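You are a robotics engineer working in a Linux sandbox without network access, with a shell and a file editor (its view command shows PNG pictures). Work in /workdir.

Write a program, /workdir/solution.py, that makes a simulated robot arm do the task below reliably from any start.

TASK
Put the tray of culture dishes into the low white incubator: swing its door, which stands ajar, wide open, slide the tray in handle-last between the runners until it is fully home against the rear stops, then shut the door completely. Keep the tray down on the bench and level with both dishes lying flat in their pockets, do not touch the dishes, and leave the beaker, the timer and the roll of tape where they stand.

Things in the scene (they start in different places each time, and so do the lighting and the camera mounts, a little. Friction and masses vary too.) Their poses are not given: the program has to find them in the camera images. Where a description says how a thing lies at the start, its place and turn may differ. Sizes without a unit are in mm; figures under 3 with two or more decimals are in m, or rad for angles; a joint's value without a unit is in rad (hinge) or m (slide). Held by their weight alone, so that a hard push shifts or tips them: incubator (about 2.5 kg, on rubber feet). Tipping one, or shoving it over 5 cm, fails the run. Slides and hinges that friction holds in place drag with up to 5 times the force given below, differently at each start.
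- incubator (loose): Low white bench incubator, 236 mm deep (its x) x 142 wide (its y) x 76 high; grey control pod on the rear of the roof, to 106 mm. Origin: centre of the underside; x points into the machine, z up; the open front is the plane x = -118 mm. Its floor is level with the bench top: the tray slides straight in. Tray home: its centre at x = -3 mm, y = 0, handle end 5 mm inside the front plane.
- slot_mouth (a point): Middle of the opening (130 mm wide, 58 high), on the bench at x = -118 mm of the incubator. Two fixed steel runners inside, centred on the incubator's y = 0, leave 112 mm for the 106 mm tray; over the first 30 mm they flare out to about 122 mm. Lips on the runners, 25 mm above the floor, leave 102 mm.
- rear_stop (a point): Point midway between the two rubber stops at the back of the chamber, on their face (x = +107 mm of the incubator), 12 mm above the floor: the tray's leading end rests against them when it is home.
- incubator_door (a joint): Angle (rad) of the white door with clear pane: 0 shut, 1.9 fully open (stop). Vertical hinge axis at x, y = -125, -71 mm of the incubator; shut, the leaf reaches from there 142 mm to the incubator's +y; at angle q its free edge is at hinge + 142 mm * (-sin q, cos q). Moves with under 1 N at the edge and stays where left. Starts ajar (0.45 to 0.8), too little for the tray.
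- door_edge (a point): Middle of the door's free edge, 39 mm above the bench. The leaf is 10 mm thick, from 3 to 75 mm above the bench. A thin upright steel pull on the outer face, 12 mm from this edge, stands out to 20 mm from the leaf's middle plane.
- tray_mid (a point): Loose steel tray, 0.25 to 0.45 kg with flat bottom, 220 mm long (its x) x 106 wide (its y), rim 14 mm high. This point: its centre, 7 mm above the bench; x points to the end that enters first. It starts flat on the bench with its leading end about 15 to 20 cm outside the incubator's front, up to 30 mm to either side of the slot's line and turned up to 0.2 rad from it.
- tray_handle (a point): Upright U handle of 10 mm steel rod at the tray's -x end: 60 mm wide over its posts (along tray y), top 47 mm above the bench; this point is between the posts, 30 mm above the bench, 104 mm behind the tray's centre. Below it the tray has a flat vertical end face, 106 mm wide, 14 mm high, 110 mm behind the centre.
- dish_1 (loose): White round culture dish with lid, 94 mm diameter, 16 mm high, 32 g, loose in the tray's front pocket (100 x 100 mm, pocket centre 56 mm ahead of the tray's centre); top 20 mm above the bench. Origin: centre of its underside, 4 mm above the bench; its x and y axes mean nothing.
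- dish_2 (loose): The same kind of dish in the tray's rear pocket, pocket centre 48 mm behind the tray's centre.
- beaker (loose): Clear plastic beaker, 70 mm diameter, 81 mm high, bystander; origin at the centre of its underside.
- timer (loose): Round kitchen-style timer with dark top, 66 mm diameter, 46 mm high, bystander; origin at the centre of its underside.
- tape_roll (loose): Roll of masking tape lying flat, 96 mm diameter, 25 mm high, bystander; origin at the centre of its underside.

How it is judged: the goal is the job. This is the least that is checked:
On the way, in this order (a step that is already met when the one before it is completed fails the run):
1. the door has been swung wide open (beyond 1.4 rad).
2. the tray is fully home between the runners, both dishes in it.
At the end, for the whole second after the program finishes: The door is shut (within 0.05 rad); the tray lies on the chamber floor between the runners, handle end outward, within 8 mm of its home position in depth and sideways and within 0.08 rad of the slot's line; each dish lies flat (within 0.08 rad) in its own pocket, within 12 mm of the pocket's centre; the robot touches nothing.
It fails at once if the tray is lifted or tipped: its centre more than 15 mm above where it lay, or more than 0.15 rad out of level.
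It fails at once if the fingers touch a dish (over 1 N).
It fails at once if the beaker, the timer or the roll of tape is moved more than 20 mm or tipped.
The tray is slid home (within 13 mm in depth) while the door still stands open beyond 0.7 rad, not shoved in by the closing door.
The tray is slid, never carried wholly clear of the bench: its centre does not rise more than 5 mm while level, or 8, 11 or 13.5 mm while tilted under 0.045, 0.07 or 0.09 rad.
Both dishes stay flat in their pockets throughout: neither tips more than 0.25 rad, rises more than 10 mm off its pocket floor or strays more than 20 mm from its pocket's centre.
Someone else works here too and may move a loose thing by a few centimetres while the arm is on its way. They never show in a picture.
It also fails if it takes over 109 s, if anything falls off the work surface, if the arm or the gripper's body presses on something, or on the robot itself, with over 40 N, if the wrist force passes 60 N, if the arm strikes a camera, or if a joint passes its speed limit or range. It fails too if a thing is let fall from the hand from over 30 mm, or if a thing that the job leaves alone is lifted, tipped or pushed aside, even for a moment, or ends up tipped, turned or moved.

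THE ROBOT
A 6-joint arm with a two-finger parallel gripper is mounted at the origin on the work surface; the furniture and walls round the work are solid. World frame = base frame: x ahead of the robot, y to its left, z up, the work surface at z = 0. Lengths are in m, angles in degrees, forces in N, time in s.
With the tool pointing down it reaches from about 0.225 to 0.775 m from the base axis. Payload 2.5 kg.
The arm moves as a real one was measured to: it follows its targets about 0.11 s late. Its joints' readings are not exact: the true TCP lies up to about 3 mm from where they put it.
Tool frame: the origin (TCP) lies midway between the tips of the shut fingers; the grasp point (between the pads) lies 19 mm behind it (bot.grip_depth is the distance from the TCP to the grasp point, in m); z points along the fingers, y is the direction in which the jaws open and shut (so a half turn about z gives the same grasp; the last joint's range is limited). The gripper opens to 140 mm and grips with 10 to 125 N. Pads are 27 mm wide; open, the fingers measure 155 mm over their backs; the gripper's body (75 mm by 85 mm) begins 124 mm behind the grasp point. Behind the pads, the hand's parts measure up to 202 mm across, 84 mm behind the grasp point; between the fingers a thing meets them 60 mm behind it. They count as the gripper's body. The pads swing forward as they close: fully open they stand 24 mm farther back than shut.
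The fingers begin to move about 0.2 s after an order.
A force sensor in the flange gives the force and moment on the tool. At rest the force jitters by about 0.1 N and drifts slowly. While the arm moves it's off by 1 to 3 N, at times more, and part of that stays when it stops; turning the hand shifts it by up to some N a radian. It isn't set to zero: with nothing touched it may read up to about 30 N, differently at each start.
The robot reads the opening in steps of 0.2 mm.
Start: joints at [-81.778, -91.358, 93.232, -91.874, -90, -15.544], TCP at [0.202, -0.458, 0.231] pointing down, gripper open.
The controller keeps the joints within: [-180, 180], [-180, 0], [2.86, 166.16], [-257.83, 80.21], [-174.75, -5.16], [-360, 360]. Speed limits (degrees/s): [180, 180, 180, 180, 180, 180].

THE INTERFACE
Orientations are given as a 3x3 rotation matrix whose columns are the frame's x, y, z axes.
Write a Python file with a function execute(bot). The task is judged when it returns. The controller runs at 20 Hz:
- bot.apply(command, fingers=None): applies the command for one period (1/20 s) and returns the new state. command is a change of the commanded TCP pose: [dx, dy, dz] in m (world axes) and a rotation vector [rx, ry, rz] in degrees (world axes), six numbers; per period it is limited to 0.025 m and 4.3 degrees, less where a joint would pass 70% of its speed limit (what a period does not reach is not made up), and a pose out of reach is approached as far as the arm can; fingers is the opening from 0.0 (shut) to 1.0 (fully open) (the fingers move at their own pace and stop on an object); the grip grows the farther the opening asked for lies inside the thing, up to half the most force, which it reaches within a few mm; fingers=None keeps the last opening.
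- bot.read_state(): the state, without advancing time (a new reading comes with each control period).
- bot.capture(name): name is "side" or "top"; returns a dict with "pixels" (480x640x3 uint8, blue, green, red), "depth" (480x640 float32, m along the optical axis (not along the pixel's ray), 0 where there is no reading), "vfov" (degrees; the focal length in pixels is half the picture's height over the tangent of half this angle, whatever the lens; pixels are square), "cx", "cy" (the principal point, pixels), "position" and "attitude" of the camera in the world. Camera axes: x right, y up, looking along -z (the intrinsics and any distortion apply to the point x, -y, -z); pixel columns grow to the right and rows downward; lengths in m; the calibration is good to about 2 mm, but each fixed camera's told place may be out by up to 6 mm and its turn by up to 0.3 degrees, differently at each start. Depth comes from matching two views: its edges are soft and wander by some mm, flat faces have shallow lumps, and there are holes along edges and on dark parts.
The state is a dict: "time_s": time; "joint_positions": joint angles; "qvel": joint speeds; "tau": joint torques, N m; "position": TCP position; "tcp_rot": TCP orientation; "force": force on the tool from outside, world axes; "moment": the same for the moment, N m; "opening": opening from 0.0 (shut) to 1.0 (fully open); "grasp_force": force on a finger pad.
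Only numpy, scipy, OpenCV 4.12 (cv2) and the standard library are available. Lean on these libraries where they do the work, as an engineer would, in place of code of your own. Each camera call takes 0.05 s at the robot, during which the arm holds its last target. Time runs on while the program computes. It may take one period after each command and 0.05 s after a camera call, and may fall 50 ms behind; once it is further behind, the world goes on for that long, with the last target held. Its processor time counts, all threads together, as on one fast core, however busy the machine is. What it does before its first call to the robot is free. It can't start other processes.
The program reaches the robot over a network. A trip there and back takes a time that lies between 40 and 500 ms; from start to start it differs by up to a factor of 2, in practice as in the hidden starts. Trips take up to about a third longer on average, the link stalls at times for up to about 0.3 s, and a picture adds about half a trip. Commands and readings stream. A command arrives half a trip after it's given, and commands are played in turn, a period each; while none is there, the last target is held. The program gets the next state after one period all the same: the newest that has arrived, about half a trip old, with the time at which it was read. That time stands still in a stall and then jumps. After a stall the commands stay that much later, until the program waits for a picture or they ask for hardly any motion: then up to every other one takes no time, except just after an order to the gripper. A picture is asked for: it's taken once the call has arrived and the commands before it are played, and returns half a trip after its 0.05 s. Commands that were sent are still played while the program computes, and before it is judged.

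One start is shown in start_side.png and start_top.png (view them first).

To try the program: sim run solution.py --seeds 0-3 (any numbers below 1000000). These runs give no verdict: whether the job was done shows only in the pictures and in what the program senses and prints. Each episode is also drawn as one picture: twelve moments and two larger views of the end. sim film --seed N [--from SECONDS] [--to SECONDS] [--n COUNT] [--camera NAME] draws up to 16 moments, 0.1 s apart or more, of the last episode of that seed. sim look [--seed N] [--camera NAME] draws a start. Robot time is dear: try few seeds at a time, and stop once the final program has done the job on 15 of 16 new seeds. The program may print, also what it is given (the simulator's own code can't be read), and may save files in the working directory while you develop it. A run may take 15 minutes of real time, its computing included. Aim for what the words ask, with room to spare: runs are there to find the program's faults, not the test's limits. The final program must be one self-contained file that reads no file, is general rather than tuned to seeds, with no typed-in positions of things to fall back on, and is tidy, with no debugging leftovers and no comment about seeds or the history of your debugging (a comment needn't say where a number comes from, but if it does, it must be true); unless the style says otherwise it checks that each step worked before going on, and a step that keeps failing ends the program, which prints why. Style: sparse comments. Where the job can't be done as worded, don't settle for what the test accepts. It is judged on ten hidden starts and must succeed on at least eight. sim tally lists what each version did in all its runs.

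View /workdir/start_side.png

View /workdir/start_top.png

```bash
cd /workdir; ls -la; sim --help; nproc; python3 -c "import numpy, scipy, cv2; print(numpy.__version__, scipy.__version__, cv2.__version__)"; python3 -c "import matplotlib"
```

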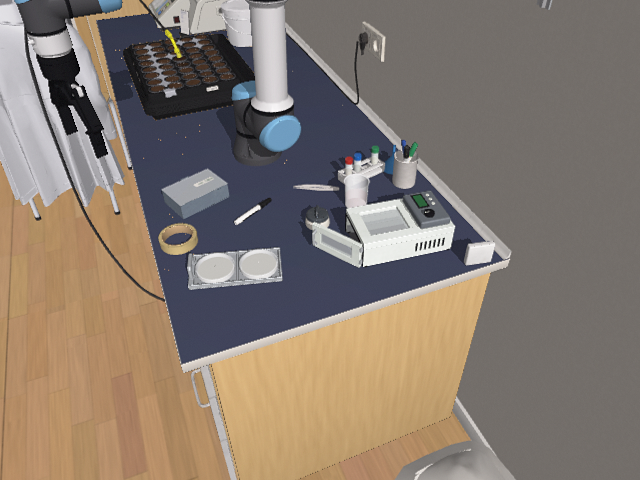

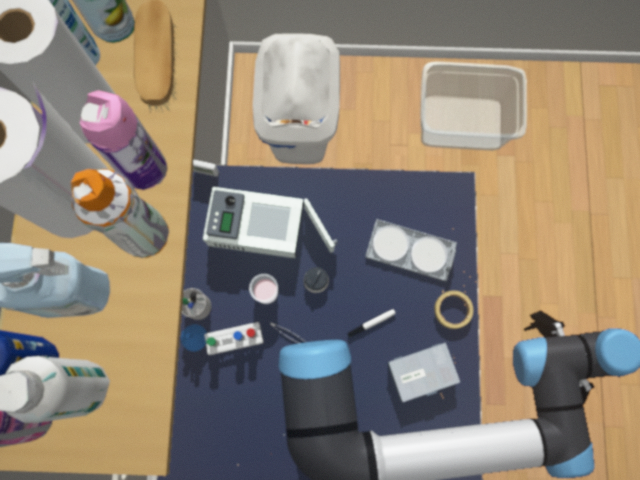

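```text
total 836
drwxr-xr-x  3 agent agent   4096 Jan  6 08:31 .
drwxr-xr-x 23 root  root    4096 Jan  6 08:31 ..
drwxr-xr-x  2 agent agent   4096 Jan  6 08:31 pics
-rw-r--r--  1 agent agent 408247 Jan  1  1970 start_side.png
-rw-r--r--  1 agent agent 432960 Jan  1  1970 start_top.png
usage: sim [-h] {run,look,film,tally} ...

positional arguments:
  {run,look,film,tally}

options:
  -h, --help            show this help message and exit
4
2.3.5 1.16.1 4.12.0
Traceback (most recent call last):
  File "<string>", line 1, in <module>
    import matplotlib
ModuleNotFoundError: No module named 'matplotlib'
```

```bash
cd /workdir; for c in run look film tally; do sim $c --help; done; ls pics; sim tally
```

```text
usage: sim run [-h] [--seeds SEEDS] [--film] program

positional arguments:
  program

options:
  -h, --help     show this help message and exit
  --seeds SEEDS
  --film
usage: sim look [-h] [--seed SEED] [--camera CAMERA]

options:
  -h, --help       show this help message and exit
  --seed SEED
  --camera CAMERA
usage: sim film [-h] [--seed SEED] [--from START] [--to STOP] [--n N]
                [--camera CAMERA]

options:
  -h, --help       show this help message and exit
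  --seed SEED
  --from START
  --to STOP
  --n N
  --camera CAMERA
usage: sim tally [-h] [program]

positional arguments:
  program

options:
  -h, --help  show this help message and exit
no runs yet
```

```bash
cd /workdir; for s in 1 2 3 4 5 6; do sim look --seed $s --camera top; done; ls pics
```

```bash
cd /workdir; mkdir -p data; cat > grab.py <<'E'
import numpy as np, pickle, time, os
def execute(bot):
    s=bot.read_state(); print(s, bot.grip_depth, [a for a in dir(bot) if not a.startswith('_')])
    out={'state':s,'top':[],'side':[]}
    for i in range(3):
        for n in ('top','side'):
            out[n].append(bot.capture(n)); print(bot.read_state()['time_s'])
    for n in ('top','side'):
        print({k:v for k,v in out[n][0].items() if k not in('pixels','depth')})
    pickle.dump(out,open('data/g_%d.pkl'%(time.time()*1000),'wb'))
E
sim run grab.py --seeds 0-3; ls data pics
```

```text
picture: /workdir/pics/look_1.png
picture: /workdir/pics/look_2.png
picture: /workdir/pics/look_3.png
picture: /workdir/pics/look_4.png
picture: /workdir/pics/look_5.png
picture: /workdir/pics/look_6.png
look_1.png
look_2.png
look_3.png
look_4.png
look_5.png
look_6.png
```

```text
seed 0: ran (3.24 s)
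  peaks (forces smoothed over 0.04 s; joint_speed as a share of its limit): {'wrist_N': 0.03, 'joint_speed': 0.0}
  printed:
    {'time_s': 0.0, 'joint_positions': array([-81.77849528, -91.35812043,  93.23237997, -91.87378245,
           -90.00021046, -15.5454909 ]), 'qvel': array([ 0.02821219, -0.0131186 , -0.08195809,  0.00784946, -0.08191632,
            0.00764286]), 'tau': array([ 3.33233346e-02, -2.24886280e+01, -2.36963459e+01, -2.67756230e+00,
           -3.83930162e-03,  1.59283642e-02]), 'position': array([ 0.20150693, -0.45760167,  0.23119296]), 'tcp_rot': array([[ 4.03018180e-01, -9.15191972e-01, -4.82618933e-06],
           [-9.15191972e-01, -4.03018180e-01,  7.71594748e-06],
           [-9.00661524e-06,  1.30722262e-06, -1.00000000e+00]]), 'force': array([  5.10052412,   9.27740401, -15.50610979]), 'moment': array([ 0.2964364 , -0.02511438,  0.08313273]), 'grasp_force': 0.0, 'opening': 0.9995571428571428} 0.0188 ['PlanningError', 'apply', 'capture', 'grip_depth', 'read_state']
    0.2417
    0.55
    0.8667
    1.1833
    1.525
    1.85
    {'vfov': 41.2729597364819, 'cx': 319.0709824234688, 'cy': 236.89510873484053, 'position': array([0.16802465, 0.04188109, 1.65741529]), 'attitude': array([[-0.00312382,  0.9788938 , -0.20434573],
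           [-0.99999461, -0.00285211,  0.00162416],
           [ 0.00100706,  0.20434971,  0.97889743]])}
    {'vfov': 48.26928596489961, 'cx': 330.6224126678421, 'cy': 235.2767592835363, 'position': array([ 1.41267237, -0.34671567,  0.90261414]), 'attitude': array([[ 0.3680896 , -0.59537559,  0.71416941],
           [ 0.92970019,  0.24637174, -0.27378553],
           [-0.01294594,  0.76474105,  0.64420768]])}
seed 1: ran (3.22 s)
  peaks (forces smoothed over 0.04 s; joint_speed as a share of its limit): {'wrist_N': 0.03, 'joint_speed': 0.0}
  printed:
    {'time_s': 0.0, 'joint_positions': array([-81.77849528, -91.35812043,  93.23169242, -91.87378245,
           -90.00021046, -15.5441158 ]), 'qvel': array([-0.00529985,  0.01050506, -0.07481055,  0.02600166,  0.01133723,
            0.04992736]), 'tau': array([  0.04192967, -22.54067044, -23.67670324,  -2.67166843,
             0.04001669,   0.03701154]), 'position': array([ 0.20150754, -0.45760591,  0.23119886]), 'tcp_rot': array([[ 4.02996216e-01, -9.15201644e-01, -3.11018436e-06],
           [-9.15201644e-01, -4.02996216e-01, -4.16072406e-06],
           [ 2.55450898e-06,  4.52320189e-06, -1.00000000e+00]]), 'force': array([ 1.23629277, -9.21931057, -4.00857503]), 'moment': array([0.02506376, 0.0055083 , 0.00489992]), 'grasp_force': 0.0, 'opening': 0.9995571428571428} 0.0188 ['PlanningError', 'apply', 'capture', 'grip_depth', 'read_state']
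    0.2167
    0.55
    0.8667
    1.1917
    1.4667
    1.825
    {'vfov': 41.2729597364819, 'cx': 319.0709824234688, 'cy': 236.89510873484053, 'position': array([0.16780088, 0.03119049, 1.65293154]), 'attitude': array([[-0.01899567,  0.9825567 , -0.18499053],
           [-0.99981888, -0.0184513 ,  0.00466392],
           [ 0.00116925,  0.18504562,  0.98272924]])}
    {'vfov': 48.26928596489961, 'cx': 330.6224126678421, 'cy': 235.2767592835363, 'position': array([ 1.43025467, -0.34172407,  0.92581671]), 'attitude': array([[ 0.3504362 , -0.61387103,  0.70735905],
           [ 0.93654262,  0.2369965 , -0.25830327],
           [-0.00907673,  0.75299072,  0.65796853]])}
seed 2: ran (2.73 s)
  peaks (forces smoothed over 0.04 s; joint_speed as a share of its limit): {'wrist_N': 0.03, 'joint_speed': 0.0}
  printed:
    {'time_s': 0.0, 'joint_positions': array([-81.77780773, -91.35812043,  93.23237997, -91.87378245,
           -90.00021046, -15.5441158 ]), 'qvel': array([-0.01134313, -0.01975166, -0.0026106 ,  0.04550347, -0.01214443,
           -0.02799089]), 'tau': array([ 3.34659076e-02, -2.25756540e+01, -2.36978969e+01, -2.67835348e+00,
           -2.38136336e-04, -2.85347188e-02]), 'position': array([ 0.20151242, -0.45759925,  0.23119296]), 'tcp_rot': array([[ 4.03007198e-01, -9.15196808e-01, -4.82628192e-06],
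           [-9.15196808e-01, -4.03007198e-01,  7.71588956e-06],
           [-9.00658386e-06,  1.30743878e-06, -1.00000000e+00]]), 'force': array([ -0.38605387,  -3.20490441, -13.40669277]), 'moment': array([ 0.08803328, -0.19817771,  0.04572353]), 'grasp_force': 0.0, 'opening': 0.9995571428571428} 0.0188 ['PlanningError', 'apply', 'capture', 'grip_depth', 'read_state']
    0.175
    0.3917
    0.6417
    0.875
    1.1333
    1.3667
    {'vfov': 41.2729597364819, 'cx': 319.0709824234688, 'cy': 236.89510873484053, 'position': array([0.15407281, 0.02366593, 1.68180051]), 'attitude': array([[-0.02529252,  0.97929854, -0.20083489],
           [-0.99964994, -0.02633651, -0.00252764],
           [-0.0077646 ,  0.20070065,  0.97962184]])}
    {'vfov': 48.26928596489961, 'cx': 330.6224126678421, 'cy': 235.2767592835363, 'position': array([ 1.43533374, -0.34677672,  0.92090378]), 'attitude': array([[ 0.38736289, -0.59446061,  0.7046748 ],
           [ 0.92187066,  0.25823158, -0.28891338],
           [-0.01022166,  0.76153334,  0.64804513]])}
seed 3: ran (3.12 s)
  peaks (forces smoothed over 0.04 s; joint_speed as a share of its limit): {'wrist_N': 0.03, 'joint_speed': 0.0}
  printed:
    {'time_s': 0.0, 'joint_positions': array([-81.77780773, -91.35812043,  93.23169242, -91.87378245,
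           -89.99952291, -15.5441158 ]), 'qvel': array([-0.01932395,  0.0261755 , -0.02812435,  0.05515017, -0.05108204,
           -0.01661051]), 'tau': array([ 2.48938205e-04, -2.26344298e+01, -2.37068379e+01, -2.63382821e+00,
            1.84898866e-02, -5.63798379e-03]), 'position': array([ 0.20151711, -0.4576029 ,  0.23119886]), 'tcp_rot': array([[ 4.03007198e-01, -9.15196808e-01,  8.76651652e-06],
           [-9.15196808e-01, -4.03007198e-01, -2.44461389e-06],
           [ 5.77027209e-06, -7.03789095e-06, -1.00000000e+00]]), 'force': array([4.49296391, 0.2386376 , 0.92098463]), 'moment': array([-0.00922513, -0.05821737,  0.04037956]), 'grasp_force': 0.0, 'opening': 0.9995571428571428} 0.0188 ['PlanningError', 'apply', 'capture', 'grip_depth', 'read_state']
    0.2167
    0.5167
    0.8167
    1.1167
    1.425
    1.725
    {'vfov': 41.2729597364819, 'cx': 319.0709824234688, 'cy': 236.89510873484053, 'position': array([0.16932312, 0.02323981, 1.67671741]), 'attitude': array([[-0.01227702,  0.98162946, -0.19040188],
           [-0.99991676, -0.01280807, -0.00155872],
           [-0.00396877,  0.1903669 ,  0.98170499]])}
    {'vfov': 48.26928596489961, 'cx': 330.6224126678421, 'cy': 235.2767592835363, 'position': array([ 1.41228636, -0.34923345,  0.91760029]), 'attitude': array([[ 0.37401972, -0.61799827,  0.69151094],
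           [ 0.92727684,  0.23605886, -0.29057509],
           [ 0.01633762,  0.74990289,  0.66134615]])}
4 run
data:
g_1799224413111.pkl
g_1799224413464.pkl
g_1799224413787.pkl
g_1799224414023.pkl

pics:
look_1.png
look_2.png
look_3.png
look_4.png
look_5.png
look_6.png
```

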